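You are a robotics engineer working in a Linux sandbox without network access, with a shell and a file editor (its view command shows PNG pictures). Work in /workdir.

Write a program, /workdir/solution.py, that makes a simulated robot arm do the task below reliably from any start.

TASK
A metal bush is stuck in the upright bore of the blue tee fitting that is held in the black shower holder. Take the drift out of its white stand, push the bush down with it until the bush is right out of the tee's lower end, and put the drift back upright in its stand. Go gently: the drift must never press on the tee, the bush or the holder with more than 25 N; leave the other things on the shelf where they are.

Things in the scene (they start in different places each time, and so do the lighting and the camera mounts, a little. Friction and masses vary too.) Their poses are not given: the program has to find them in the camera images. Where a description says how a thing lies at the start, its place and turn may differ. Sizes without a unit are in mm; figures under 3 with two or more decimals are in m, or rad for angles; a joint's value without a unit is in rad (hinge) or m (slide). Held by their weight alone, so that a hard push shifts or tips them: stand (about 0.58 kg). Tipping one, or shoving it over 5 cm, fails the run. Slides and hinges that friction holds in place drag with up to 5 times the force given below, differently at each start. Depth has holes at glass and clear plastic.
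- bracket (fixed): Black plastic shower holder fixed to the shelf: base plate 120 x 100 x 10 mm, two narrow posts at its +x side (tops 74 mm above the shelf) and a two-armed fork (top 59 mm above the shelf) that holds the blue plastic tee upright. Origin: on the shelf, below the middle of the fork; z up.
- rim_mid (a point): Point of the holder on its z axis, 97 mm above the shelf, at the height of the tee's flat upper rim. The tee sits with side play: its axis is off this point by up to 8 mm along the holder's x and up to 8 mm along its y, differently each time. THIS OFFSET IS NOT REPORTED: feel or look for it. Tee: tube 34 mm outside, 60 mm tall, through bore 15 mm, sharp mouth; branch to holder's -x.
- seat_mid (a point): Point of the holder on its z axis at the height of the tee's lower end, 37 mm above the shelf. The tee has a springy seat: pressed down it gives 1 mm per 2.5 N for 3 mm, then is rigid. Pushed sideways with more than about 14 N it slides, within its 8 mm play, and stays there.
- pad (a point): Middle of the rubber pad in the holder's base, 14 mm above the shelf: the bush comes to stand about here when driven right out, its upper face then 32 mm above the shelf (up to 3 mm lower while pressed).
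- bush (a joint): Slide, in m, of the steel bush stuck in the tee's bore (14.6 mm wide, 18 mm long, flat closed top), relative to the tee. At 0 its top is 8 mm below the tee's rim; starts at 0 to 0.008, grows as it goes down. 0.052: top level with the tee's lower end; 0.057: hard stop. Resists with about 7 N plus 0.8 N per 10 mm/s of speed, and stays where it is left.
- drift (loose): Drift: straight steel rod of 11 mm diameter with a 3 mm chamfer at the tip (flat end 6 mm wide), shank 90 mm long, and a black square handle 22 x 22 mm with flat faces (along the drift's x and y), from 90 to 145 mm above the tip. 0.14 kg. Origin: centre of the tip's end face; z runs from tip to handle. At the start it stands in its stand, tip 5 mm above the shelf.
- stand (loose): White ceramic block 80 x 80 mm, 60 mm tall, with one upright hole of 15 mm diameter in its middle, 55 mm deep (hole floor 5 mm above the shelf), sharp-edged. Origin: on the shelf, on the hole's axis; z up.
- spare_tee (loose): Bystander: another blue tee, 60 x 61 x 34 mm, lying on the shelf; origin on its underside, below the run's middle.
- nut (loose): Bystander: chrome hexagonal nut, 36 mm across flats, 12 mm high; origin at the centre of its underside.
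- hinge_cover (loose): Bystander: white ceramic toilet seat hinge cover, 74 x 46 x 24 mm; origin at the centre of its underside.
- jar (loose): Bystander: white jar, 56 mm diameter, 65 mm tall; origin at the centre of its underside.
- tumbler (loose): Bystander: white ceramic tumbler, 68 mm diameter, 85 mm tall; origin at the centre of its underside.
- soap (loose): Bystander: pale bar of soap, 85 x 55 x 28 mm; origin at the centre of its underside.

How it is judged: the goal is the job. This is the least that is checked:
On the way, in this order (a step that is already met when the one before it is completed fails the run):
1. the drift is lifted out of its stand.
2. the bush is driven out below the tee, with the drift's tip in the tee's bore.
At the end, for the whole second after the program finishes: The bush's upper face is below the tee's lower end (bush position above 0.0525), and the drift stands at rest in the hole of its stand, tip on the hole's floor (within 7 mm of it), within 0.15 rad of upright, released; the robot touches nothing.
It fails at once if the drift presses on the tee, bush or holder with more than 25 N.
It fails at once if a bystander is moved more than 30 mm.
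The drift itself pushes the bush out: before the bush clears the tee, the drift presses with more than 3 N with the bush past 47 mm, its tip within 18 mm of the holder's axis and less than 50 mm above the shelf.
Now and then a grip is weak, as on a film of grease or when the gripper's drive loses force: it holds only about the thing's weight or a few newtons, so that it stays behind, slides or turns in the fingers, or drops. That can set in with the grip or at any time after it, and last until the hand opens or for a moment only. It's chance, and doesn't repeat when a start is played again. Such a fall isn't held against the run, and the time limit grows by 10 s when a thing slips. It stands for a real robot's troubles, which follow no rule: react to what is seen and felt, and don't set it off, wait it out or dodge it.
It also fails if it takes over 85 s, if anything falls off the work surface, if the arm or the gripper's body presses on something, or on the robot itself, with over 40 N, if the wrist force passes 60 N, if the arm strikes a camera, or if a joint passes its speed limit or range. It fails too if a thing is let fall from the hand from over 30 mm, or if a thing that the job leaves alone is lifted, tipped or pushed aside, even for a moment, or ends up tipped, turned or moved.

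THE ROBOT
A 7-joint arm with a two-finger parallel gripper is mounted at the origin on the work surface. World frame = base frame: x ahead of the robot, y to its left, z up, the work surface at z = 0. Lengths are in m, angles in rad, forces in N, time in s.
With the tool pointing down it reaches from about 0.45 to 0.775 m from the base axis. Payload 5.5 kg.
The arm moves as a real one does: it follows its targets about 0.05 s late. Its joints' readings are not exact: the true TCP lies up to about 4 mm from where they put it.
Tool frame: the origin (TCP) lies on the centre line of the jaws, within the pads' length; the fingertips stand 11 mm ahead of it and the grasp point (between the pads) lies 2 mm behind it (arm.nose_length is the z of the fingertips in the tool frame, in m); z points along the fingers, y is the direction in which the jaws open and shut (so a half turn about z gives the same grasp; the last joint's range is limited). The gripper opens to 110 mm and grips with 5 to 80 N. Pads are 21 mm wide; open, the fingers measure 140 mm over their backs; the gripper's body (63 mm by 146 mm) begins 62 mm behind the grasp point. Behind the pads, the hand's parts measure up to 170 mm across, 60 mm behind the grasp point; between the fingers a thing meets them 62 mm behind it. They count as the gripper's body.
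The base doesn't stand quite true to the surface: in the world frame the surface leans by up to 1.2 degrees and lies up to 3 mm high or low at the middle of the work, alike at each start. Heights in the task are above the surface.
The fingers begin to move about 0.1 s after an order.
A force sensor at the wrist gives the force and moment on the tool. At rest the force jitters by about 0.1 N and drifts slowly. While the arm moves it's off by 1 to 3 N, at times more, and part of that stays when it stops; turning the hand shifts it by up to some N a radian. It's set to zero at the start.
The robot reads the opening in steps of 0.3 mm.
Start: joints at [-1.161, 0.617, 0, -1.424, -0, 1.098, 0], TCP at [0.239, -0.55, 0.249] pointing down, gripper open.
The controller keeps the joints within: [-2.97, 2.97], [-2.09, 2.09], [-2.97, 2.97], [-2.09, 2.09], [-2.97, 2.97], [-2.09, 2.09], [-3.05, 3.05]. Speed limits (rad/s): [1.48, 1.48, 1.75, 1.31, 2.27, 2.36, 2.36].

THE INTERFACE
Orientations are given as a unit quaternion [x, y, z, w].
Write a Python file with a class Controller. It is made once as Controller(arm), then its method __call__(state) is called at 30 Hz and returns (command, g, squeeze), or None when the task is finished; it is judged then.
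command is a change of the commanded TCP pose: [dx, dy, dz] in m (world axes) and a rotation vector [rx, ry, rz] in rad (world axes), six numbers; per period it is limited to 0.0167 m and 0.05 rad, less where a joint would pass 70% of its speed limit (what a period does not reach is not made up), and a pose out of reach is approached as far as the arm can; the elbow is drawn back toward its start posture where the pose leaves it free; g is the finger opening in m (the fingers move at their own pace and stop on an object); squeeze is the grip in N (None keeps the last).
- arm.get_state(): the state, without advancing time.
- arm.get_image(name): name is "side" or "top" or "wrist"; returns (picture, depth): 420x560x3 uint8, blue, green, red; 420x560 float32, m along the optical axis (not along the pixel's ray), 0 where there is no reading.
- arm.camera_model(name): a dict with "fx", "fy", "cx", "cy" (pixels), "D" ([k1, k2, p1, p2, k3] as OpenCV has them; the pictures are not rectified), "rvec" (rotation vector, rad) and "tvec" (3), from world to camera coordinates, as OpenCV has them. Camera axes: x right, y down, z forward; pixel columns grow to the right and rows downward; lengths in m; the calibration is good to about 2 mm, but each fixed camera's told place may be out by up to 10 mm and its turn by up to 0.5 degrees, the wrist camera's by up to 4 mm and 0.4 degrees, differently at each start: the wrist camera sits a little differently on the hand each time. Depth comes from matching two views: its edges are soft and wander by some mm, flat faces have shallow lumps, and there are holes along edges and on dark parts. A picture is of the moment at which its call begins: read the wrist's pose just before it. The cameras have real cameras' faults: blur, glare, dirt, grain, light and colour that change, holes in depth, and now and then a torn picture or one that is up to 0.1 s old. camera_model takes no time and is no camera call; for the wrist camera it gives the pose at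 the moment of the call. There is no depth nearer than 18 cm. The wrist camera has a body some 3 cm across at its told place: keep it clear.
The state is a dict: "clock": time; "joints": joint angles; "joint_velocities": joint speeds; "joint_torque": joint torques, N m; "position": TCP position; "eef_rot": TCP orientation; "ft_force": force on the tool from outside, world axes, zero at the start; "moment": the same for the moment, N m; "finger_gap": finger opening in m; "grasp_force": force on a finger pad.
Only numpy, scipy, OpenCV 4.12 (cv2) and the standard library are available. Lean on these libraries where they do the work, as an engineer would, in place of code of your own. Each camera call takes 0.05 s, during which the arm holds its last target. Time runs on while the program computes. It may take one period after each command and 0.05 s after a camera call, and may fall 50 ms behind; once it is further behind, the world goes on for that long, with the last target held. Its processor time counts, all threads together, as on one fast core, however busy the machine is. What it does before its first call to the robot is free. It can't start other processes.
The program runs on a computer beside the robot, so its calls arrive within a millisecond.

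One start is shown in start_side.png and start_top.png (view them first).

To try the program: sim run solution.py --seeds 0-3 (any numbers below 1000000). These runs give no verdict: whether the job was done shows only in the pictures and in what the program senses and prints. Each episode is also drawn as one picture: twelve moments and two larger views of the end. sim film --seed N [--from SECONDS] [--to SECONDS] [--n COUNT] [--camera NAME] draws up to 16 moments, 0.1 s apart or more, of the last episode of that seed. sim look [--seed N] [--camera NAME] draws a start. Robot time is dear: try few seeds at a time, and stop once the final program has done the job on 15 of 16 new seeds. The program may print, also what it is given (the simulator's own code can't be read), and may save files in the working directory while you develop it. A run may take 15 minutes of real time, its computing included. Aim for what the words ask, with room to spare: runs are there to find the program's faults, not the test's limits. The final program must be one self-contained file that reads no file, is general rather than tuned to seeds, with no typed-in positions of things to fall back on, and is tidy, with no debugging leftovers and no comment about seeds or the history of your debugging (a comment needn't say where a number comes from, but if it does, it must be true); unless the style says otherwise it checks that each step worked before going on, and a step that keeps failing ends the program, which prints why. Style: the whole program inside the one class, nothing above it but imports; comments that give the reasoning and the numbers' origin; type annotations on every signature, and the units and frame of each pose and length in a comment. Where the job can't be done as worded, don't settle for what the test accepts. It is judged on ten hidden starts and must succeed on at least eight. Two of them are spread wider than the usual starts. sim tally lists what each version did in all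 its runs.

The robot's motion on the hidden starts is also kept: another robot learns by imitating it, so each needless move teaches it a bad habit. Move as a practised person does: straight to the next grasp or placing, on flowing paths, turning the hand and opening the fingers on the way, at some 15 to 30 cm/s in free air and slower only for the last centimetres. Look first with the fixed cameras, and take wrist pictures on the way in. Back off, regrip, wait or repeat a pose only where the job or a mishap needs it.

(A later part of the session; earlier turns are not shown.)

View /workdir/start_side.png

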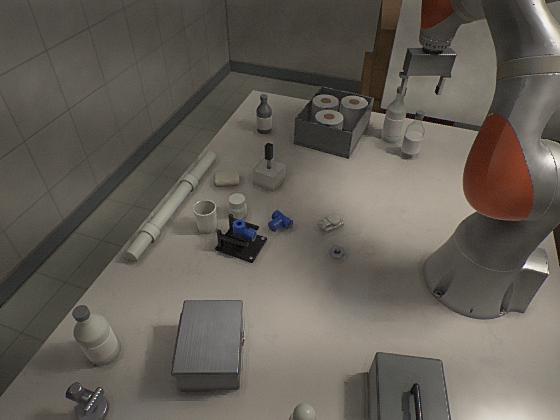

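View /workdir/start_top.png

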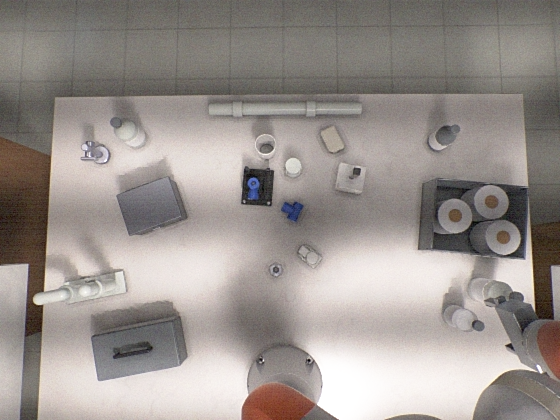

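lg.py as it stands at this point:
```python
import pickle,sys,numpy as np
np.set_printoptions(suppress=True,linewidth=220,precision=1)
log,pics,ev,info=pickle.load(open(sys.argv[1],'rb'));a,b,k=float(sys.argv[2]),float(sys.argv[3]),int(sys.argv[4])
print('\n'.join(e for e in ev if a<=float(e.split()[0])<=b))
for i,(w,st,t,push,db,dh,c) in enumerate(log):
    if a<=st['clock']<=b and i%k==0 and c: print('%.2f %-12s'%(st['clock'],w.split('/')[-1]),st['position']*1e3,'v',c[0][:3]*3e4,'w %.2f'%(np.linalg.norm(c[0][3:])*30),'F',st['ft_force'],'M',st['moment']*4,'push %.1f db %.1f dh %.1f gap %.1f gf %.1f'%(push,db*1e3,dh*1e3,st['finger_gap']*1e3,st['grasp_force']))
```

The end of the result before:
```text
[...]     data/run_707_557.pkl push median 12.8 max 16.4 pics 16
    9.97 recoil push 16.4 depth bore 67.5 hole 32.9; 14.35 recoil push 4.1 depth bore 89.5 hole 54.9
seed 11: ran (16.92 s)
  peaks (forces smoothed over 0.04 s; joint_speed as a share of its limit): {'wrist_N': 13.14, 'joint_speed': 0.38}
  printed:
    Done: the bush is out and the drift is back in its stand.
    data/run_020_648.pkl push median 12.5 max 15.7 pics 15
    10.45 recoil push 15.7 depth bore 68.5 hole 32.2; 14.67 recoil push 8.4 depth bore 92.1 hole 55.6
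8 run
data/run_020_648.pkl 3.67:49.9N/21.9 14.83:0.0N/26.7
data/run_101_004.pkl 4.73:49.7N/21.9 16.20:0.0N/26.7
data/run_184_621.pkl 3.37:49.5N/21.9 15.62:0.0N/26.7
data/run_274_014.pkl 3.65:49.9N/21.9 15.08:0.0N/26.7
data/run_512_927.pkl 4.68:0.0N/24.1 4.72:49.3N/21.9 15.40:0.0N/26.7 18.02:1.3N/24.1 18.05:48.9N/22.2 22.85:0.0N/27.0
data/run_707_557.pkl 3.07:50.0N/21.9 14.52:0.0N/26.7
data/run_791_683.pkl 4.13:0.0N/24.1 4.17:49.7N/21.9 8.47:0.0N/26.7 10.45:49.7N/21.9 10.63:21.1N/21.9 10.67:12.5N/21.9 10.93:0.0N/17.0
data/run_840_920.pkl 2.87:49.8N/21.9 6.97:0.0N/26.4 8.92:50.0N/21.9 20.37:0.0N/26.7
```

```bash
cd /workdir; python3 lg.py data/run_840_920.pkl 2.7 10 6 | cut -c1-190; echo; python3 lg.py data/run_512_927.pkl 4.7 19 8 | cut -c1-190; echo;python3 lg.py data/run_791_683.pkl 4 13 4 | cut -c1-190
cat > pv.py <<'E'
import pickle,sys,numpy as np,cv2
log,pics,ev,info=pickle.load(open(sys.argv[1],'rb'));a,b=float(sys.argv[2]),float(sys.argv[3]);full=len(sys.argv)>4
o=[]
for tag,st,m,im,dp in pics:
    if a<=st['clock']<=b:
        c=im if full else cv2.resize(im[150:305,230:330],None,fx=2.6,fy=2.6,interpolation=cv2.INTER_CUBIC)
        c=np.clip(c/np.percentile(c,95)*220,0,255).astype(np.uint8);cv2.putText(c,'%.2f %s'%(st['clock'],tag.split('/')[-1]),(3,14),0,.5,(0,0,255));o.append(c)
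n=3 if full else 7
o+=[o[0]*0]*(-len(o)%n)
cv2.imwrite('t.png',np.vstack([np.hstack(o[i:i+n]) for i in range(0,len(o),n)]))
E
python3 pv.py data/run_791_683.pkl 3 15
```

View /workdir/t.png

View /workdir/pics/film_24_9.png

```text
2.90 > _draw_out
3.38 held [ -3.9  -1.  121.6] hold 121.6 q 0.68
3.77 > _draw_out/_set_down
6.80 recoil push 0.2 depth bore 90.7 hole 60.2
6.83 > _draw_out/_set_down/_let_go
7.47 > _take/_home_in
7.50 standing (array([ 456.8, -243. ,  145.2]), array([ 77.6, -51.2,  -6.2]), -44) [ 446.9 -235.5   56.3] q 0.78
7.65 standing (array([ 456.9, -242.8,  145.3]), array([ 80. , -51.7,  -6.5]), -45) [ 446.8 -235.4   56.4] q 0.80
7.80 standing (array([ 456.9, -242.8,  145.4]), array([ 80., -45.,  -6.]), -44) [ 446.3 -235.4   56.6] q 0.80
7.80 > _take
8.68 > _take/_close
8.95 > _draw_out
9.43 held [ -0.1   0.4 106. ] hold 106.0 q 0.70
9.43 > _drive_bush/_enter/_carry_to/_home_in
2.70 _close       [ 447.3 -236.5  108.9] v [ 0.2  0.4 -8.5] w 0.00 F [ 0.2 -0.1 -0.3] M [-0.2 -0.1  0.1] push -0.3 db -21.2 dh -51.7 gap 50.0 gf 0.0
2.90 _draw_out    [ 447.4 -236.5  107.6] v [ 0.5 -0.6 37.7] w 0.00 F [-1.   0.1  6.5] M [-0.2  1.4  0.1] push 6.4 db 84.6 dh 54.1 gap 21.9 gf 49.8
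3.15 _draw_out    [ 447.4 -236.6  123.8] v [  2.4  -3.6 179.9] w 0.00 F [ 0.2  0.3 -1.7] M [-0.2  0.  -0. ] push -1.8 db 54.6 dh 24.2 gap 21.9 gf 49.8
3.35 _draw_out    [ 448.  -237.5  160.1] v [  2.   -3.4 180. ] w 0.00 F [ 1.4  0.9 -1. ] M [-0.2 -0.1  0. ] push -1.1 db 18.7 dh -11.8 gap 21.9 gf 49.8
3.60 _draw_out    [ 449.  -238.3  184.9] v [ 3.3 -2.3 -0.1] w 0.05 F [1.3 0.4 1.1] M [-0.3 -0.2  0. ] push 1.0 db 23.2 dh -7.3 gap 21.9 gf 49.8
3.80 _set_down    [ 449.3 -238.6  185. ] v [  0.3  -0.  -20. ] w 0.01 F [ 0.2  0.1 -0.5] M [-0.3 -0.2  0. ] push 1.0 db 24.6 dh -5.9 gap 21.9 gf 49.8
4.00 _set_down    [ 449.4 -238.6  181.3] v [ -0.1   0.3 -20. ] w 0.00 F [ 0.3 -0.4 -1.7] M [-0.3 -0.2  0.1] push -0.2 db 28.6 dh -1.8 gap 21.9 gf 49.8
4.20 _set_down    [ 449.3 -238.5  177.3] v [ -0.1   0.3 -20. ] w 0.00 F [ 0.4 -0.3 -1.4] M [-0.4 -0.2 -0. ] push 0.0 db 32.7 dh 2.2 gap 21.9 gf 49.8
4.40 _set_down    [ 449.3 -238.5  173.1] v [ -0.3   0.5 -30. ] w 0.00 F [ 0.2 -0.1 -0.9] M [-0.4 -0.3  0. ] push 0.6 db 37.7 dh 7.2 gap 21.9 gf 49.8
4.60 _set_down    [ 449.3 -238.3  167.1] v [ -0.3   0.6 -30. ] w 0.00 F [ 0.2  0.2 -1.7] M [-0.3 -0.3 -0. ] push -0.2 db 43.7 dh 13.2 gap 21.9 gf 49.8
4.80 _set_down    [ 449.2 -238.2  161.1] v [ -0.3   0.6 -30. ] w 0.00 F [ 0.6 -0.5 -0.8] M [-0.4 -0.2  0. ] push 0.6 db 49.7 dh 19.3 gap 21.9 gf 49.8
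5.00 _set_down    [ 449.1 -238.1  155.1] v [ -0.3   0.6 -30. ] w 0.00 F [ 0.3  0.3 -1.4] M [-0.4 -0.2  0. ] push 0.1 db 55.7 dh 25.3 gap 21.9 gf 49.8
5.20 _set_down    [ 449.1 -238.   149.1] v [ -0.3   0.6 -30. ] w 0.00 F [ 0.4 -0.  -1.5] M [-0.4 -0.3 -0. ] push -0.0 db 61.7 dh 31.3 gap 21.9 gf 49.8
5.40 _set_down    [ 449.  -237.9  143.1] v [ -0.3   0.6 -30. ] w 0.00 F [ 0.2  0.2 -1.5] M [-0.3 -0.2  0. ] push -0.0 db 67.7 dh 37.3 gap 21.9 gf 49.8
5.60 _set_down    [ 448.9 -237.8  137.1] v [ -0.3   0.6 -30. ] w 0.00 F [ 0.6  0.4 -1.4] M [-0.4 -0.3 -0. ] push 0.1 db 73.7 dh 43.3 gap 21.9 gf 49.8
5.80 _set_down    [ 448.9 -237.7  131.1] v [ -0.3   0.6 -30. ] w 0.00 F [ 0.5 -0.  -1. ] M [-0.3 -0.2 -0. ] push 0.5 db 79.7 dh 49.3 gap 21.9 gf 49.8
6.00 _set_down    [ 448.8 -237.6  126.3] v [ -0.1   0.2 -10. ] w 0.00 F [ 0.3 -0.2 -1.7] M [-0.4 -0.2 -0. ] push -0.2 db 83.0 dh 52.5 gap 21.9 gf 49.8
6.20 _set_down    [ 448.8 -237.5  124.2] v [ -0.1   0.2 -10. ] w 0.00 F [ 0.6  0.2 -1.3] M [-0.3 -0.2 -0. ] push 0.2 db 85.0 dh 54.5 gap 21.9 gf 49.8
6.40 _set_down    [ 448.8 -237.5  122.2] v [ -0.1   0.2 -10. ] w 0.00 F [ 0.4 -0.5 -1. ] M [-0.5 -0.3 -0. ] push 0.5 db 87.0 dh 56.5 gap 21.9 gf 49.8
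6.60 _set_down    [ 448.7 -237.5  120.2] v [ -0.1   0.2 -10. ] w 0.00 F [ 0.3  0.1 -1.1] M [-0.4 -0.2 -0. ] push 0.4 db 89.0 dh 58.5 gap 21.9 gf 49.8
6.80 _set_down    [ 448.7 -237.4  118.2] v [ 0.2 -0.3 14.1] w 0.00 F [ 0.4  0.2 -1.3] M [-0.4 -0.2 -0. ] push 0.2 db 90.2 dh 59.7 gap 21.9 gf 49.8
7.00 _let_go      [ 448.8 -237.4  118.3] v [ 0.  -0.   0.1] w 0.00 F [ 0.6 -0.3  0. ] M [-0.4 -0.2 -0. ] push 1.5 db 90.2 dh 59.7 gap 36.1 gf 0.0
7.20 _let_go      [ 448.6 -237.5  129.4] v [  2.7  -4.4 219.9] w 0.00 F [-0.3 -0.1 -3.7] M [-0.3 -0.2  0. ] push -2.2 db 62.6 dh 32.1 gap 49.7 gf 0.0
7.40 _let_go      [ 449.4 -238.5  172.2] v [  2.5  -4.2 219.9] w 0.00 F [ 0.2 -0.2  0.1] M [-0.3 -0.2  0. ] push 1.6 db 18.6 dh -11.8 gap 50.0 gf 0.0
7.65 _home_in     [ 450.9 -239.9  210.4] v [ 34.1 -21.4  39.7] w 0.24 F [-0.9  2.   2.3] M [-0.2  0.1  0. ] push 3.7 db -8.1 dh -38.6 gap 50.0 gf 0.0
7.95 _take        [ 456.9 -243.7  215.8] v [  20.6  -10.2 -138.9] w 0.06 F [0.1 1.3 3. ] M [-0.4 -0.4  0. ] push 4.5 db 0.8 dh -29.5 gap 50.0 gf 0.0
8.15 _take        [ 458.9 -244.4  183.8] v [ -11.3    8.9 -199.5] w 0.02 F [ 0.6 -1.9  0.6] M [-0.4 -0.6 -0.1] push 2.2 db 40.1 dh 9.9 gap 50.0 gf 0.0
8.35 _take        [ 456.4 -242.5  143.8] v [ -15.1   10.9 -182.4] w 0.00 F [0.3 0.9 0.2] M [-0.5 -0.6  0. ] push 1.6 db 79.5 dh 49.3 gap 50.0 gf 0.0
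8.55 _take        [ 453.8 -240.7  115. ] v [ -3.1   2.3 -40.9] w 0.00 F [-0.5  0.  -1.9] M [-0.4 -0.6 -0. ] push -0.5 db 96.9 dh 66.6 gap 50.0 gf 0.0
8.75 _close       [ 453.4 -240.4  108.4] v [-0.5  0.4 -8.2] w 0.00 F [ 0.3  0.  -0.5] M [-0.5 -0.5 -0. ] push 1.0 db 100.5 dh 70.2 gap 50.0 gf 0.0
8.95 _draw_out    [ 453.4 -240.3  107.1] v [ 0.3 -0.7 37.8] w 0.00 F [ 0.  -0.2  4.6] M [-0.2  0.2 -0. ] push 4.6 db 84.5 dh 54.3 gap 21.9 gf 50.0
9.20 _draw_out    [ 453.4 -240.6  123.4] v [  2.3  -3.6 180. ] w 0.00 F [-0.   0.4 -1.5] M [-0.8 -1.  -0. ] push -1.5 db 54.6 dh 24.3 gap 21.9 gf 50.0
9.40 _draw_out    [ 454.  -241.3  159.7] v [  2.   -3.4 180. ] w 0.00 F [-0.2  0.6 -1.5] M [-0.5 -0.6  0. ] push -1.5 db 18.6 dh -11.7 gap 21.9 gf 50.0
9.65 _home_in     [ 451.5 -237.   200.8] v [ 55.9 137.6 185. ] w 0.05 F [-2.4 -3.2  0.6] M [-1.   0.2  0.1] push 0.7 db -24.2 dh -54.4 gap 21.9 gf 50.0
9.85 _home_in     [ 466.6 -204.8  231.5] v [136.4 244.5   2.9] w 0.05 F [-1.1 -2.8  2.3] M [-0.6 -0.1  0. ] push 2.4 db -40.1 dh -70.4 gap 21.9 gf 50.0

4.75 > _draw_out
5.23 held [ -0.1  -2.  104.9] hold 104.9 q 0.76
5.23 > _drive_bush/_enter/_carry_to/_home_in
6.75 held [ -0.5  -2.  105.7] hold 105.7 q 0.65
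6.75 mouth [ 524.  -154.9   94. ] q 0.25
6.97 held [ -0.2  -1.8 104.6] hold 104.6 q 0.54
6.97 mouth [ 524.2 -154.5   94. ] q 0.51
6.97 > _drive_bush/_enter
8.08 > _drive_bush
8.65 held [ -0.3  -2.2 119.1] hold 119.1 q 0.50
15.03 recoil push 16.1 depth bore 81.4 hole 44.1
15.27 > _drive_bush/_let_go
15.90 > _take/_home_in
16.00 standing (array([ 524.4, -159.6,  173. ]), array([  2.7, -18.7,  -0.5]), -28) [566.  234.8  63.6] q 0.31
16.15 standing (array([ 523.6, -163.6,  172.7]), array([ -1.8, -49.2,  -2.1]), -32) [566.  234.8  63.6] q 0.33
16.30 standing (array([ 523.3, -164.2,  172.4]), array([  3.7, -51.8,  -2.3]), -31) [566.  234.8  63.6] q 0.33
16.30 > _take
17.82 > _take/_close
18.08 > _draw_out
18.63 held [ -0.8   1.5 106.3] hold 106.3 q 0.58
18.63 > _enter/_carry_to/_home_in
4.93 _draw_out    [568.9 237.9 120.5] v [  1.5  -3.2 180. ] w 0.00 F [-0.  -0.4 -5.1] M [-0.5 -1.3 -0.1] push -5.2 db 73.0 dh 36.1 gap 21.9 gf 49.3
5.20 _draw_out    [569.5 237.2 167.2] v [  1.3  -3.3 180. ] w 0.00 F [ 0.7 -0.9 -1.1] M [-0.1 -0.5 -0.1] push -1.1 db 25.1 dh -11.8 gap 21.9 gf 49.3
5.52 _home_in     [565.1 222.3 222.8] v [ -23.9 -229.6  128.6] w 0.03 F [-0.5  2.4  0.8] M [ 0.6 -0.3 -0.1] push 0.7 db -30.1 dh -66.9 gap 21.9 gf 49.3
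5.78 _home_in     [558.5 154.5 242.2] v [ -26.8 -278.7    3.8] w 0.03 F [ 0.6 -0.5  0.3] M [-0.3 -0.3 -0.2] push 0.3 db -39.1 dh -75.9 gap 21.9 gf 49.3
6.05 _home_in     [551.3  80.2 242.4] v [ -26.9 -278.7   -3.7] w 0.03 F [ 0.8 -1.7 -1. ] M [-0.3 -0.4 -0.1] push -1.0 db -39.9 dh -76.7 gap 21.9 gf 49.3
6.32 _home_in     [544.1   5.8 241.3] v [ -26.9 -278.7   -4.7] w 0.03 F [-1.3  0.1 -2.1] M [-0.2 -0.2 -0.1] push -2.1 db -40.0 dh -76.8 gap 21.9 gf 49.3
6.58 _home_in     [537.  -68.5 240. ] v [ -26.9 -278.7   -4.8] w 0.03 F [ 0.6 -0.9 -1.4] M [-0.4 -0.2 -0.2] push -1.5 db -40.0 dh -76.8 gap 21.9 gf 49.3
6.90 _home_in     [ 529.7 -134.2  239.1] v [ -20.8 -108.2    0.9] w 0.00 F [ 0.3 -1.  -2.5] M [-0.5 -0.1 -0.1] push -2.6 db -39.4 dh -76.5 gap 21.9 gf 49.3
7.22 _enter       [ 525.6 -155.4  224.1] v [ -2.   -6.1 -96.5] w 0.00 F [ 0.  -1.8 -1.5] M [-0.6 -0.1 -0.1] push -1.5 db -15.8 dh -53.0 gap 21.9 gf 49.3
7.48 _enter       [ 525.1 -156.3  206.1] v [ -0.1  -1.1 -20. ] w 0.00 F [ 0.4 -0.6 -1.1] M [-0.4 -0.1 -0.1] push -1.2 db -6.0 dh -43.2 gap 21.9 gf 49.3
7.75 _enter       [ 525.2 -156.5  200.9] v [ -0.2  -0.  -20. ] w 0.00 F [ 0.1 -0.6 -1.3] M [-0.3 -0.1 -0.1] push 0.2 db -0.6 dh -37.8 gap 21.9 gf 49.3
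8.02 _enter       [ 525.1 -156.5  195.6] v [ -0.2   0.2 -20. ] w 0.00 F [ 0.5 -0.3 -1.2] M [-0.4 -0.1 -0.1] push 0.3 db 4.7 dh -32.5 gap 21.9 gf 49.3
8.28 _drive_bush  [ 525.1 -156.4  188.7] v [ -0.3   0.5 -30. ] w 0.00 F [ 0.  -0.7 -1.3] M [-0.4 -0.1 -0.1] push 0.2 db 12.4 dh -24.8 gap 21.9 gf 49.3
8.55 _drive_bush  [ 525.2 -156.3  181. ] v [ -1.2   0.8 -30. ] w 0.00 F [-0.9 -0.  13. ] M [ 0.2  1.6 -0.1] push 14.4 db 20.3 dh -16.9 gap 21.9 gf 49.3
8.87 _drive_bush  [ 524.8 -156.1  173.2] v [ -1.7   0.9 -30. ] w 0.00 F [ 0.2 -1.1 13.2] M [-0.2  0.3 -0.2] push 14.7 db 42.6 dh 5.4 gap 21.9 gf 49.3
9.13 _drive_bush  [ 524.6 -155.9  165.2] v [ -0.4   0.7 -30. ] w 0.00 F [ 0.8 -0.5 13.3] M [-0.5 -0.9 -0.1] push 14.8 db 50.5 dh 13.2 gap 21.9 gf 49.3
9.40 _drive_bush  [ 524.5 -155.7  157.2] v [  0.3   0.4 -30. ] w 0.00 F [ 0.9 -1.  12.6] M [-0.6 -0.8 -0.1] push 14.1 db 58.4 dh 21.2 gap 21.9 gf 49.3
9.67 _drive_bush  [ 524.6 -155.7  151.3] v [ 0.5 -0.1 -7.5] w 0.00 F [ 0.8 -1.3 11.8] M [-0.5 -0.7 -0.1] push 13.3 db 62.5 dh 25.2 gap 21.9 gf 49.3
9.93 _drive_bush  [ 524.6 -155.7  149.8] v [ 0.2  0.  -3.5] w 0.00 F [ 0.3 -0.9 10.9] M [-0.4 -0.3 -0.1] push 12.4 db 63.6 dh 26.4 gap 21.9 gf 49.3
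10.20 _drive_bush  [ 524.6 -155.6  148.8] v [ 0.1  0.  -3.5] w 0.00 F [ 0.3 -1.  10.6] M [-0.4 -0.1 -0.1] push 12.1 db 64.5 dh 27.3 gap 21.9 gf 49.3
10.47 _drive_bush  [ 524.7 -155.6  147.9] v [ 0.1  0.  -3.5] w 0.00 F [ 0.2 -0.7 10.7] M [-0.3  0.1 -0.1] push 12.2 db 65.5 dh 28.3 gap 21.9 gf 49.3
10.73 _drive_bush  [ 524.7 -155.6  147. ] v [ 0.   0.  -3.5] w 0.00 F [ 0.2 -0.9 11. ] M [-0.3  0.1 -0.1] push 12.5 db 66.4 dh 29.2 gap 21.9 gf 49.3
11.00 _drive_bush  [ 524.7 -155.6  146. ] v [ 0.   0.1 -3.5] w 0.00 F [-0.  -0.9 10.9] M [-0.3  0.2 -0. ] push 12.4 db 67.4 dh 30.1 gap 21.9 gf 49.3
11.27 _drive_bush  [ 524.7 -155.6  145.1] v [ 0.   0.1 -3.5] w 0.00 F [-0.  -0.8 10.8] M [-0.3  0.3 -0.1] push 12.3 db 68.3 dh 31.1 gap 21.9 gf 49.3
11.53 _drive_bush  [ 524.7 -155.6  144.2] v [-0.   0.1 -3.5] w 0.00 F [-0.  -0.9 11. ] M [-0.3  0.3 -0.1] push 12.5 db 69.2 dh 32.0 gap 21.9 gf 49.3
11.80 _drive_bush  [ 524.6 -155.6  143.2] v [-0.   0.1 -3.5] w 0.00 F [-0.6 -1.1 11. ] M [-0.3  0.4 -0.2] push 12.4 db 70.2 dh 32.9 gap 21.9 gf 49.3
12.07 _drive_bush  [ 524.6 -155.5  142.3] v [-0.   0.1 -3.5] w 0.00 F [-0.2 -0.9 10.9] M [-0.3  0.4 -0.1] push 12.3 db 71.1 dh 33.9 gap 21.9 gf 49.3
12.33 _drive_bush  [ 524.6 -155.5  141.4] v [-0.   0.1 -3.5] w 0.00 F [-0.6 -0.9 11.1] M [-0.3  0.4 -0.1] push 12.6 db 72.0 dh 34.8 gap 21.9 gf 49.3
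12.60 _drive_bush  [ 524.6 -155.5  140.4] v [-0.   0.1 -3.5] w 0.00 F [-0.3 -0.9 10.9] M [-0.3  0.4 -0.1] push 12.4 db 73.0 dh 35.7 gap 21.9 gf 49.3
12.87 _drive_bush  [ 524.6 -155.5  139.5] v [-0.   0.1 -3.5] w 0.00 F [-0.3 -0.8 11. ] M [-0.3  0.4 -0.1] push 12.5 db 73.9 dh 36.7 gap 21.9 gf 49.3
13.13 _drive_bush  [ 524.6 -155.5  138.6] v [-0.   0.1 -3.5] w 0.00 F [-0.5 -0.9 10.7] M [-0.4  0.4 -0.1] push 12.1 db 74.8 dh 37.6 gap 21.9 gf 49.3
13.40 _drive_bush  [ 524.6 -155.5  137.6] v [-0.   0.1 -3.5] w 0.00 F [-0.3 -0.9 10.8] M [-0.3  0.5 -0.1] push 12.2 db 75.8 dh 38.5 gap 21.9 gf 49.3
13.67 _drive_bush  [ 524.6 -155.4  136.7] v [-0.1  0.1 -3.5] w 0.00 F [-0.3 -1.1 10.7] M [-0.4  0.4 -0.1] push 12.1 db 76.7 dh 39.5 gap 21.9 gf 49.3
13.93 _drive_bush  [ 524.6 -155.4  135.8] v [-0.   0.1 -3.5] w 0.00 F [ 0.1 -1.1 11. ] M [-0.4  0.3 -0.1] push 12.4 db 77.6 dh 40.4 gap 21.9 gf 49.3
14.20 _drive_bush  [ 524.6 -155.4  134.8] v [-0.   0.1 -3.5] w 0.00 F [-0.1 -0.9 10.8] M [-0.4  0.3 -0.2] push 12.3 db 78.6 dh 41.3 gap 21.9 gf 49.3
14.47 _drive_bush  [ 524.6 -155.4  133.9] v [-0.   0.1 -3.5] w 0.00 F [-0.1 -1.1 10.7] M [-0.3  0.4 -0.2] push 12.2 db 79.5 dh 42.3 gap 21.9 gf 49.3
14.73 _drive_bush  [ 524.6 -155.4  133. ] v [-0.   0.1 -3.5] w 0.00 F [-0.3 -0.8 10.8] M [-0.3  0.4 -0.1] push 12.3 db 80.4 dh 43.2 gap 21.9 gf 49.3
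15.00 _drive_bush  [ 524.5 -155.4  132. ] v [-0.   0.1 -3.5] w 0.00 F [-0.4 -1.  12.3] M [-0.3  0.4 -0.1] push 13.8 db 81.4 dh 44.1 gap 21.9 gf 49.3
15.27 _let_go      [ 524.3 -155.3  134.9] v [0. 0. 0.] w 0.00 F [-0.3 -0.7 -1.3] M [-0.4 -0.1 -0.1] push 0.1 db 77.4 dh 40.1 gap 21.9 gf 49.3
15.53 _let_go      [ 524.3 -155.3  136.5] v [  1.2  -2.3 120.3] w 0.00 F [-0.4 -0.2 -3.5] M [-0.4 -0.1 -0.2] push -2.0 db 69.3 dh 32.0 gap 48.3 gf 0.0
15.80 _let_go      [ 524.8 -156.2  182.2] v [  2.   -4.2 220. ] w 0.00 F [ 0.4 -1.7 -0.8] M [-0.4 -0.1 -0.1] push 0.7 db 13.2 dh -24.0 gap 50.0 gf 0.0
16.12 _home_in     [ 525.3 -157.6  235.1] v [ -1.5 -16.3  61.1] w 1.20 F [-0.1 -0.4 -1.1] M [-0.2  0.   0. ] push 0.3 db -28.2 dh -65.4 gap 50.0 gf 0.0
16.48 _take        [ 524.4 -164.5  240.4] v [  -3.4  -12.5 -172.5] w 1.20 F [ 0.9 -0.9  3.6] M [-0.5 -0.1 -0.1] push 5.0 db -16.0 dh -53.2 gap 50.0 gf 0.0
16.75 _take        [ 523.4 -165.7  202. ] v [ -0.3   0.4 -42.5] w 1.20 F [-0.7 -0.8 -0.8] M [-0.7 -0.1 -0.1] push 0.6 db 14.9 dh -22.3 gap 50.0 gf 0.0
17.02 _take        [ 523.5 -165.7  194.3] v [ 0.1 -0.1 -4.8] w 1.20 F [0.3 0.1 1.3] M [-0.6 -0.1 -0.1] push 2.7 db 19.0 dh -18.2 gap 50.0 gf 0.0
17.28 _take        [ 523.5 -165.7  193.5] v [ -0.4   2.8 -40.6] w 1.20 F [ 0.1 -0.7  1.2] M [-0.6 -0.1 -0. ] push 2.6 db 20.8 dh -16.4 gap 50.0 gf 0.0
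17.55 _take        [ 523.3 -163.6  162.9] v [  -2.    10.2 -143.5] w 0.39 F [-0.6 -1.1  0.6] M [-0.6  0.  -0.1] push 2.1 db 63.6 dh 26.4 gap 50.0 gf 0.0
17.82 _close       [ 522.7 -161.7  137. ] v [  0.2   1.1 -17.3] w 0.07 F [-0.5 -0.2 -0.8] M [-0.5  0.  -0. ] push 0.6 db 77.5 dh 40.3 gap 50.0 gf 0.0
18.08 _draw_out    [ 523.1 -161.3  134.1] v [ 0.3 -0.6 37.3] w 0.00 F [3.3 3.6 1.1] M [ 3.2 -2.8 -0.2] push 2.5 db 65.2 dh 28.0 gap 22.2 gf 48.9
18.40 _draw_out    [ 523.  -162.   162.4] v [  1.4  -3.7 180. ] w 0.00 F [-0.3 -0.7 -0.6] M [-0.6 -0.  -0. ] push 0.9 db 23.3 dh -13.9 gap 22.2 gf 48.9
18.72 _home_in     [ 523.8 -163.1  213.8] v [  9.8  75.5 168.1] w 0.04 F [ 0.7 -2.7 -7.1] M [-1.3 -0.2 -0. ] push -5.6 db -24.6 dh -61.9 gap 22.2 gf 48.9
18.98 _home_in     [ 528.1 -124.8  242.9] v [ 30.2 278.2  -9.3] w 0.04 F [ 0.3 -1.5  1.2] M [-1.   0.  -0.1] push 2.7 db -41.3 dh -78.5 gap 22.2 gf 48.9

4.20 > _draw_out
4.68 held [ -6.4  -1.4 118.4] hold 118.6 q 0.67
5.07 > _draw_out/_set_down
8.30 recoil push 0.0 depth bore 90.5 hole 60.3
8.33 > _draw_out/_set_down/_let_go
8.97 > _take/_home_in
9.03 standing (array([550.6, 120.1, 150. ]), array([85.2, 15.6, -4.3]), 11) [539.3 120.2  60.3] q 0.77
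9.18 standing (array([550.1, 120.1, 149.7]), array([84. , 14.6, -4.2]), 10) [539.4 120.7  60.2] q 0.79
9.33 standing (array([550.6, 120.2, 150. ]), array([84.8, 21.8, -4.3]), 12) [539.  119.9  60.3] q 0.77
9.33 > _take
10.22 > _take/_close
10.48 > _draw_out
10.97 held [  0.2  -0.  106.4] hold 106.4 q 0.27
10.97 > _drive_bush/_enter/_carry_to/_home_in
11.05 > _recover/_move
11.35 > _recover/_stands_in/_move
12.73 standing None [539.  119.9  60.3] q 0.27
12.73 > _recover/_stands_in
12.82 standing None [539.  119.9  60.3] q 0.27
12.90 standing None [539.  119.9  60.3] q 0.27
12.98 standing None [539.  119.9  60.3] q 0.27
4.03 _close       [539.3 118.5 112.7] v [ 0.   0.3 -6.4] w 0.00 F [-0.3  0.7 -0.2] M [-0.2 -0.1  0.1] push -0.2 db -21.9 dh -52.1 gap 50.0 gf 0.0
4.17 _close       [539.4 118.5 111.8] v [-0.   0.2 -2.3] w 0.00 F [-0.5  0.4  3.3] M [-0.2  0.4  0.1] push 3.3 db -21.5 dh -51.6 gap 21.9 gf 49.7
4.35 _draw_out    [539.2 118.4 114.4] v [  1.6  -3.  157.7] w 0.00 F [-0.4  0.9 -4.8] M [-0.2 -0.1  0. ] push -4.4 db 71.7 dh 41.5 gap 21.9 gf 49.7
4.48 _draw_out    [539.4 118.1 134.1] v [  2.2  -3.3 180. ] w 0.00 F [-0.1  1.2 -1.8] M [-0.2 -0.1 -0. ] push -1.4 db 47.7 dh 17.6 gap 21.9 gf 49.7
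4.62 _draw_out    [539.9 117.6 158.3] v [  1.9  -3.4 180. ] w 0.00 F [-0.5  0.4 -1.3] M [-0.2 -0.1  0.1] push -0.9 db 23.7 dh -6.4 gap 21.9 gf 49.7
4.80 _draw_out    [540.1 117.2 181.9] v [14.   0.7 60.7] w 0.24 F [-2.5 -0.4 -3.4] M [-0.3  0.4  0. ] push -3.0 db 19.7 dh -10.5 gap 21.9 gf 49.7
4.93 _draw_out    [542.1 117.3 189.6] v [ 7.2  1.  -0.1] w 0.10 F [ 0.1  0.6 -0.4] M [-0.1 -0.5 -0. ] push -0.0 db 19.2 dh -11.0 gap 21.9 gf 49.7
5.07 _set_down    [542.9 117.4 189.3] v [  2.1   0.7 -20. ] w 0.04 F [-0.1  0.4 -1.6] M [-0.1 -0.4  0. ] push -0.2 db 19.9 dh -10.3 gap 21.9 gf 49.7
5.20 _set_down    [543.2 117.5 187.6] v [  0.6   0.5 -20. ] w 0.02 F [-0.6  0.3 -1.1] M [-0.2 -0.5 -0. ] push 0.4 db 22.6 dh -7.5 gap 21.9 gf 49.7
5.33 _set_down    [543.2 117.6 184.9] v [  0.1   0.4 -20. ] w 0.01 F [-0.   0.  -1.5] M [-0.2 -0.5  0. ] push -0.0 db 25.3 dh -4.8 gap 21.9 gf 49.7
5.47 _set_down    [543.3 117.6 182.2] v [ -0.    0.4 -20. ] w 0.00 F [-0.2  0.  -1.4] M [-0.2 -0.5  0. ] push 0.0 db 28.0 dh -2.1 gap 21.9 gf 49.7
5.60 _set_down    [543.3 117.7 179.6] v [ -0.1   0.4 -20. ] w 0.00 F [-0.2  0.3 -1.1] M [-0.2 -0.5 -0. ] push 0.4 db 30.7 dh 0.5 gap 21.9 gf 49.7
5.73 _set_down    [543.2 117.7 176.9] v [ -0.1   0.4 -20. ] w 0.00 F [ 0.  -0.4 -1.3] M [-0.2 -0.6  0.1] push 0.2 db 33.4 dh 3.2 gap 21.9 gf 49.7
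5.87 _set_down    [543.2 117.8 174.2] v [ -0.3   0.6 -30. ] w 0.00 F [-0.2  0.4 -0.9] M [-0.1 -0.5  0. ] push 0.5 db 36.7 dh 6.6 gap 21.9 gf 49.7
6.00 _set_down    [543.2 117.9 170.4] v [ -0.3   0.6 -30. ] w 0.00 F [-0.2  0.4 -1.1] M [-0.1 -0.6  0.1] push 0.3 db 40.7 dh 10.6 gap 21.9 gf 49.7
6.13 _set_down    [543.1 117.9 166.4] v [ -0.3   0.6 -30. ] w 0.00 F [-0.1  0.5 -1.5] M [-0.2 -0.6  0. ] push -0.1 db 44.7 dh 14.6 gap 21.9 gf 49.7
6.27 _set_down    [543.1 118.  162.4] v [ -0.3   0.6 -30. ] w 0.00 F [ 0.3  0.3 -1.3] M [-0.1 -0.7  0. ] push 0.1 db 48.7 dh 18.6 gap 21.9 gf 49.7
6.40 _set_down    [543.1 118.1 158.4] v [ -0.3   0.6 -30. ] w 0.00 F [-0.4  0.4 -1.6] M [-0.1 -0.6  0. ] push -0.2 db 52.7 dh 22.6 gap 21.9 gf 49.7
6.53 _set_down    [543.  118.2 154.4] v [ -0.3   0.6 -30. ] w 0.00 F [ 0.3  1.  -1.5] M [-0.1 -0.7  0. ] push -0.1 db 56.7 dh 26.6 gap 21.9 gf 49.7
6.67 _set_down    [543.  118.3 150.4] v [ -0.3   0.6 -30. ] w 0.00 F [-0.3  1.  -1.1] M [-0.2 -0.7  0. ] push 0.4 db 60.7 dh 30.6 gap 21.9 gf 49.7
6.80 _set_down    [543.  118.3 146.4] v [ -0.3   0.6 -30. ] w 0.00 F [-0.2  0.3 -1.5] M [-0.2 -0.7  0. ] push -0.1 db 64.7 dh 34.6 gap 21.9 gf 49.7
6.93 _set_down    [542.9 118.4 142.4] v [ -0.3   0.6 -30. ] w 0.00 F [ 0.2  0.2 -0.9] M [-0.2 -0.7 -0.1] push 0.5 db 68.7 dh 38.6 gap 21.9 gf 49.7
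7.07 _set_down    [542.9 118.5 138.4] v [ -0.3   0.6 -30. ] w 0.00 F [ 0.1  0.7 -1.4] M [-0.2 -0.7  0.1] push 0.0 db 72.7 dh 42.6 gap 21.9 gf 49.7
7.20 _set_down    [542.8 118.6 134.4] v [ -0.3   0.6 -30. ] w 0.00 F [ 0.4 -0.1 -1.6] M [-0.2 -0.7  0. ] push -0.1 db 76.7 dh 46.6 gap 21.9 gf 49.7
7.33 _set_down    [542.8 118.6 130.4] v [ -0.3   0.5 -24.6] w 0.00 F [ 0.1 -0.2 -1.2] M [-0.2 -0.7  0. ] push 0.3 db 80.5 dh 50.4 gap 21.9 gf 49.7
7.47 _set_down    [542.7 118.7 127.2] v [ -0.1   0.2 -10.2] w 0.00 F [-0.1  0.3 -1.6] M [-0.2 -0.9 -0. ] push -0.2 db 82.5 dh 52.3 gap 21.9 gf 49.7
7.60 _set_down    [542.8 118.7 125.7] v [ -0.1   0.2 -10. ] w 0.00 F [-0.2  0.3 -1.3] M [-0.2 -0.8 -0. ] push 0.2 db 83.8 dh 53.6 gap 21.9 gf 49.7
7.73 _set_down    [542.7 118.8 124.4] v [ -0.1   0.2 -10. ] w 0.00 F [ 0.2  0.3 -1. ] M [-0.1 -0.7  0. ] push 0.5 db 85.1 dh 55.0 gap 21.9 gf 49.7
7.87 _set_down    [542.7 118.8 123. ] v [ -0.1   0.2 -10. ] w 0.00 F [-0.1  0.3 -1.7] M [-0.2 -0.7  0.1] push -0.2 db 86.5 dh 56.3 gap 21.9 gf 49.7
8.00 _set_down    [542.7 118.8 121.7] v [ -0.1   0.2 -10. ] w 0.00 F [-0.1  0.4 -1.4] M [-0.1 -0.8  0. ] push 0.1 db 87.8 dh 57.6 gap 21.9 gf 49.7
8.13 _set_down    [542.7 118.8 120.4] v [ -0.1   0.2 -10. ] w 0.00 F [-0.1  0.3 -1.5] M [-0.2 -0.8 -0. ] push -0.0 db 89.1 dh 59.0 gap 21.9 gf 49.7
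8.27 _set_down    [542.7 118.9 119. ] v [ -0.1   0.2 -10. ] w 0.00 F [ 0.1  0.2 -1.3] M [-0.2 -0.7 -0. ] push 0.2 db 90.5 dh 60.3 gap 21.9 gf 49.7
8.40 _let_go      [542.7 118.9 118.7] v [0.1 0.  0.3] w 0.00 F [-0.2  0.4 -1.4] M [-0.1 -0.7  0. ] push 0.0 db 90.0 dh 59.9 gap 21.9 gf 49.7
8.53 _let_go      [542.7 118.9 118.8] v [ 0.4 -0.8 40.1] w 0.00 F [-0.5  0.3 -0.2] M [-0.1 -0.5  0. ] push 1.3 db 88.6 dh 58.5 gap 43.2 gf 0.0
8.67 _let_go      [542.5 118.7 125.1] v [  2.1  -3.8 200. ] w 0.00 F [-0.2  0.4 -3.7] M [-0.2 -0.5  0. ] push -2.3 db 69.7 dh 39.6 gap 49.7 gf 0.0
8.80 _let_go      [542.9 118.2 150.4] v [  2.6  -4.1 219.9] w 0.00 F [-0.6  1.1  0.2] M [-0.1 -0.4  0. ] push 1.6 db 40.4 dh 10.3 gap 50.0 gf 0.0
8.93 _let_go      [543.4 117.7 180. ] v [  2.2  -4.2 219.9] w 0.00 F [-0.1  0.8 -0.6] M [-0.2 -0.4 -0. ] push 0.9 db 11.1 dh -19.1 gap 50.0 gf 0.0
9.12 _home_in     [542.9 117.  209.5] v [ 44.4   8.1 100.7] w 0.22 F [-0.9 -0.3 -4.2] M [-0.3 -0.3  0. ] push -2.7 db -8.0 dh -37.8 gap 50.0 gf 0.0
9.30 _home_in     [547.  117.8 219.5] v [18.6  4.1 24.7] w 0.17 F [-1.2  0.2 -1.5] M [-0.2 -0.1 -0. ] push -0.0 db -13.3 dh -43.3 gap 50.0 gf 0.0
9.48 _take        [550.1 118.5 220.1] v [  23.2    9.1 -134.9] w 0.06 F [-0.3 -0.3  2.9] M [-0.1 -0.3 -0. ] push 4.4 db -3.1 dh -33.0 gap 50.0 gf 0.0
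9.62 _take        [552.8 119.6 202. ] v [  -5.5    3.1 -199.9] w 0.02 F [-0.9  1.   1.1] M [-0.1 -0.7 -0. ] push 2.6 db 22.8 dh -7.1 gap 50.0 gf 0.0
9.75 _take        [551.9 120.  175.1] v [ -14.2    0.7 -199.5] w 0.01 F [-0.3  0.3  0.7] M [-0.  -0.6  0. ] push 2.2 db 49.4 dh 19.5 gap 50.0 gf 0.0
9.88 _take        [550.  120.1 148.5] v [ -15.6   -0.  -183. ] w 0.00 F [ 0.  -0.5  0.8] M [-0.1 -0.5 -0. ] push 2.3 db 75.5 dh 45.6 gap 50.0 gf 0.0
10.02 _take        [547.9 120.1 125.6] v [ -5.7   0.  -69.6] w 0.00 F [-0.3  0.4 -3.2] M [-0.1 -0.5 -0. ] push -1.7 db 89.8 dh 59.9 gap 50.0 gf 0.0
10.15 _take        [547.1 120.1 116.1] v [ -1.6   0.1 -24.1] w 0.00 F [-0.9  0.3 -1.3] M [-0.1 -0.5  0. ] push 0.2 db 94.8 dh 64.9 gap 50.0 gf 0.0
10.28 _close       [547.  120.1 112.9] v [-0.5  0.  -8.2] w 0.00 F [-0.4  0.2 -0.3] M [-0.1 -0.5  0. ] push 1.2 db 96.5 dh 66.6 gap 50.0 gf 0.0
10.42 _close       [546.9 120.1 111.8] v [-0.2  0.  -2.9] w 0.00 F [-0.1  0.  -0.4] M [-0.1 -0.5  0. ] push 1.0 db 97.1 dh 67.2 gap 24.1 gf 0.0
10.60 _draw_out    [546.9 120.1 112.4] v [  1.1  -2.3 117.8] w 0.00 F [-0.1  0.5 -4.8] M [ 0.  -1.1 -0. ] push -4.4 db 76.7 dh 46.8 gap 21.9 gf 49.7
10.73 _draw_out    [546.8 119.7 127.9] v [  2.2  -3.3 180. ] w 0.00 F [ 0.2 -0.1 -2.4] M [-0.  -0.5 -0. ] push -2.0 db 53.4 dh 23.5 gap 21.9 gf 10.7
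10.87 _draw_out    [547.4 119.4 152.2] v [  1.9  -3.4 180. ] w 0.00 F [ 0.6 -0.6 -0. ] M [ 0.  -0.5  0.1] push 0.4 db 29.4 dh -0.4 gap 21.9 gf 10.6
11.05 _move        [548.1 118.9 179.6] v [  1.9  -3.6 189.7] w 0.00 F [ 2.6  1.5 -8.1] M [ 0.2 -1.3  0. ] push -7.7 db 3.7 dh -26.1 gap 1.4 gf 0.0
11.18 _move        [547.1 118.3 199.9] v [ 0.7 -1.5 74.9] w 0.00 F [0.2 0.3 2.1] M [-0.1 -0.4  0. ] push 2.5 db -11.3 dh -41.2 gap 5.1 gf 0.0
11.32 _move        [547.3 118.1 210.3] v [-0.1 -0.6 26.3] w 0.00 F [-0.2  0.3  0.6] M [-0.  -0.4  0. ] push 1.0 db -16.7 dh -46.6 gap 44.0 gf 0.0
11.60 _move        [547.4 115.8 215.8] v [  24.1 -121.2  128.6] w 0.00 F [-1.9  1.7 -2.3] M [ 0.6 -0.4  0. ] push -1.9 db -29.0 dh -58.9 gap 50.0 gf 0.0
11.73 _move        [550.7  99.4 233.3] v [  41.1 -206.1  185. ] w 0.00 F [-0.6  2.7 -2.7] M [ 0.4 -0.4 -0. ] push -2.4 db -53.2 dh -83.1 gap 50.0 gf 0.0
11.87 _move        [556.4  71.7 257.9] v [  45.3 -229.1  154.5] w 0.00 F [-0.9  0.3  2.6] M [ 0.1 -0.4 -0. ] push 3.0 db -76.0 dh -105.9 gap 50.0 gf 0.0
12.00 _move        [562.6  40.9 278.1] v [  51.4 -262.9   81.5] w 0.00 F [0.2 0.9 3.7] M [ 0.1 -0.4 -0. ] push 4.1 db -91.7 dh -121.6 gap 50.0 gf 0.0
12.13 _move        [569.4   6.  289. ] v [  53.  -273.6   27. ] w 0.00 F [-1.2  1.5 -0.1] M [-0.1 -0.5 -0. ] push 0.3 db -98.3 dh -128.2 gap 50.0 gf 0.0
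12.27 _move        [576.4 -30.5 292.6] v [  53.  -274.9    5.6] w 0.00 F [ 0.2 -0.6  0.5] M [-0.  -0.5  0. ] push 0.9 db -100.7 dh -130.6 gap 50.0 gf 0.0
12.40 _move        [583.5 -67.1 293.3] v [  48.5 -251.8   -1.3] w 0.00 F [-0.4  1.2 -0.3] M [-0.1 -0.4 -0. ] push 0.0 db -101.5 dh -131.4 gap 50.0 gf 0.0
12.53 _move        [ 589.8 -100.3  293.2] v [  32.8 -169.6   -2.1] w 0.00 F [ 0.3 -1.4 -0.2] M [-0.5 -0.6  0. ] push 0.2 db -101.8 dh -131.7 gap 50.0 gf 0.0
12.67 _move        [ 593.8 -121.6  292.8] v [ 11.7 -59.5  -0.7] w 0.00 F [ 0.5 -1.6 -0.4] M [-0.6 -0.6  0.1] push 0.0 db -101.9 dh -131.8 gap 50.0 gf 0.0
12.90 _stands_in   [ 595.5 -129.9  292.8] v [  4.1 -20.   -0.1] w 0.00 F [-0.7  1.   0.1] M [ 0.1 -0.4 -0. ] push 0.4 db -101.9 dh -131.8 gap 50.0 gf 0.0
```

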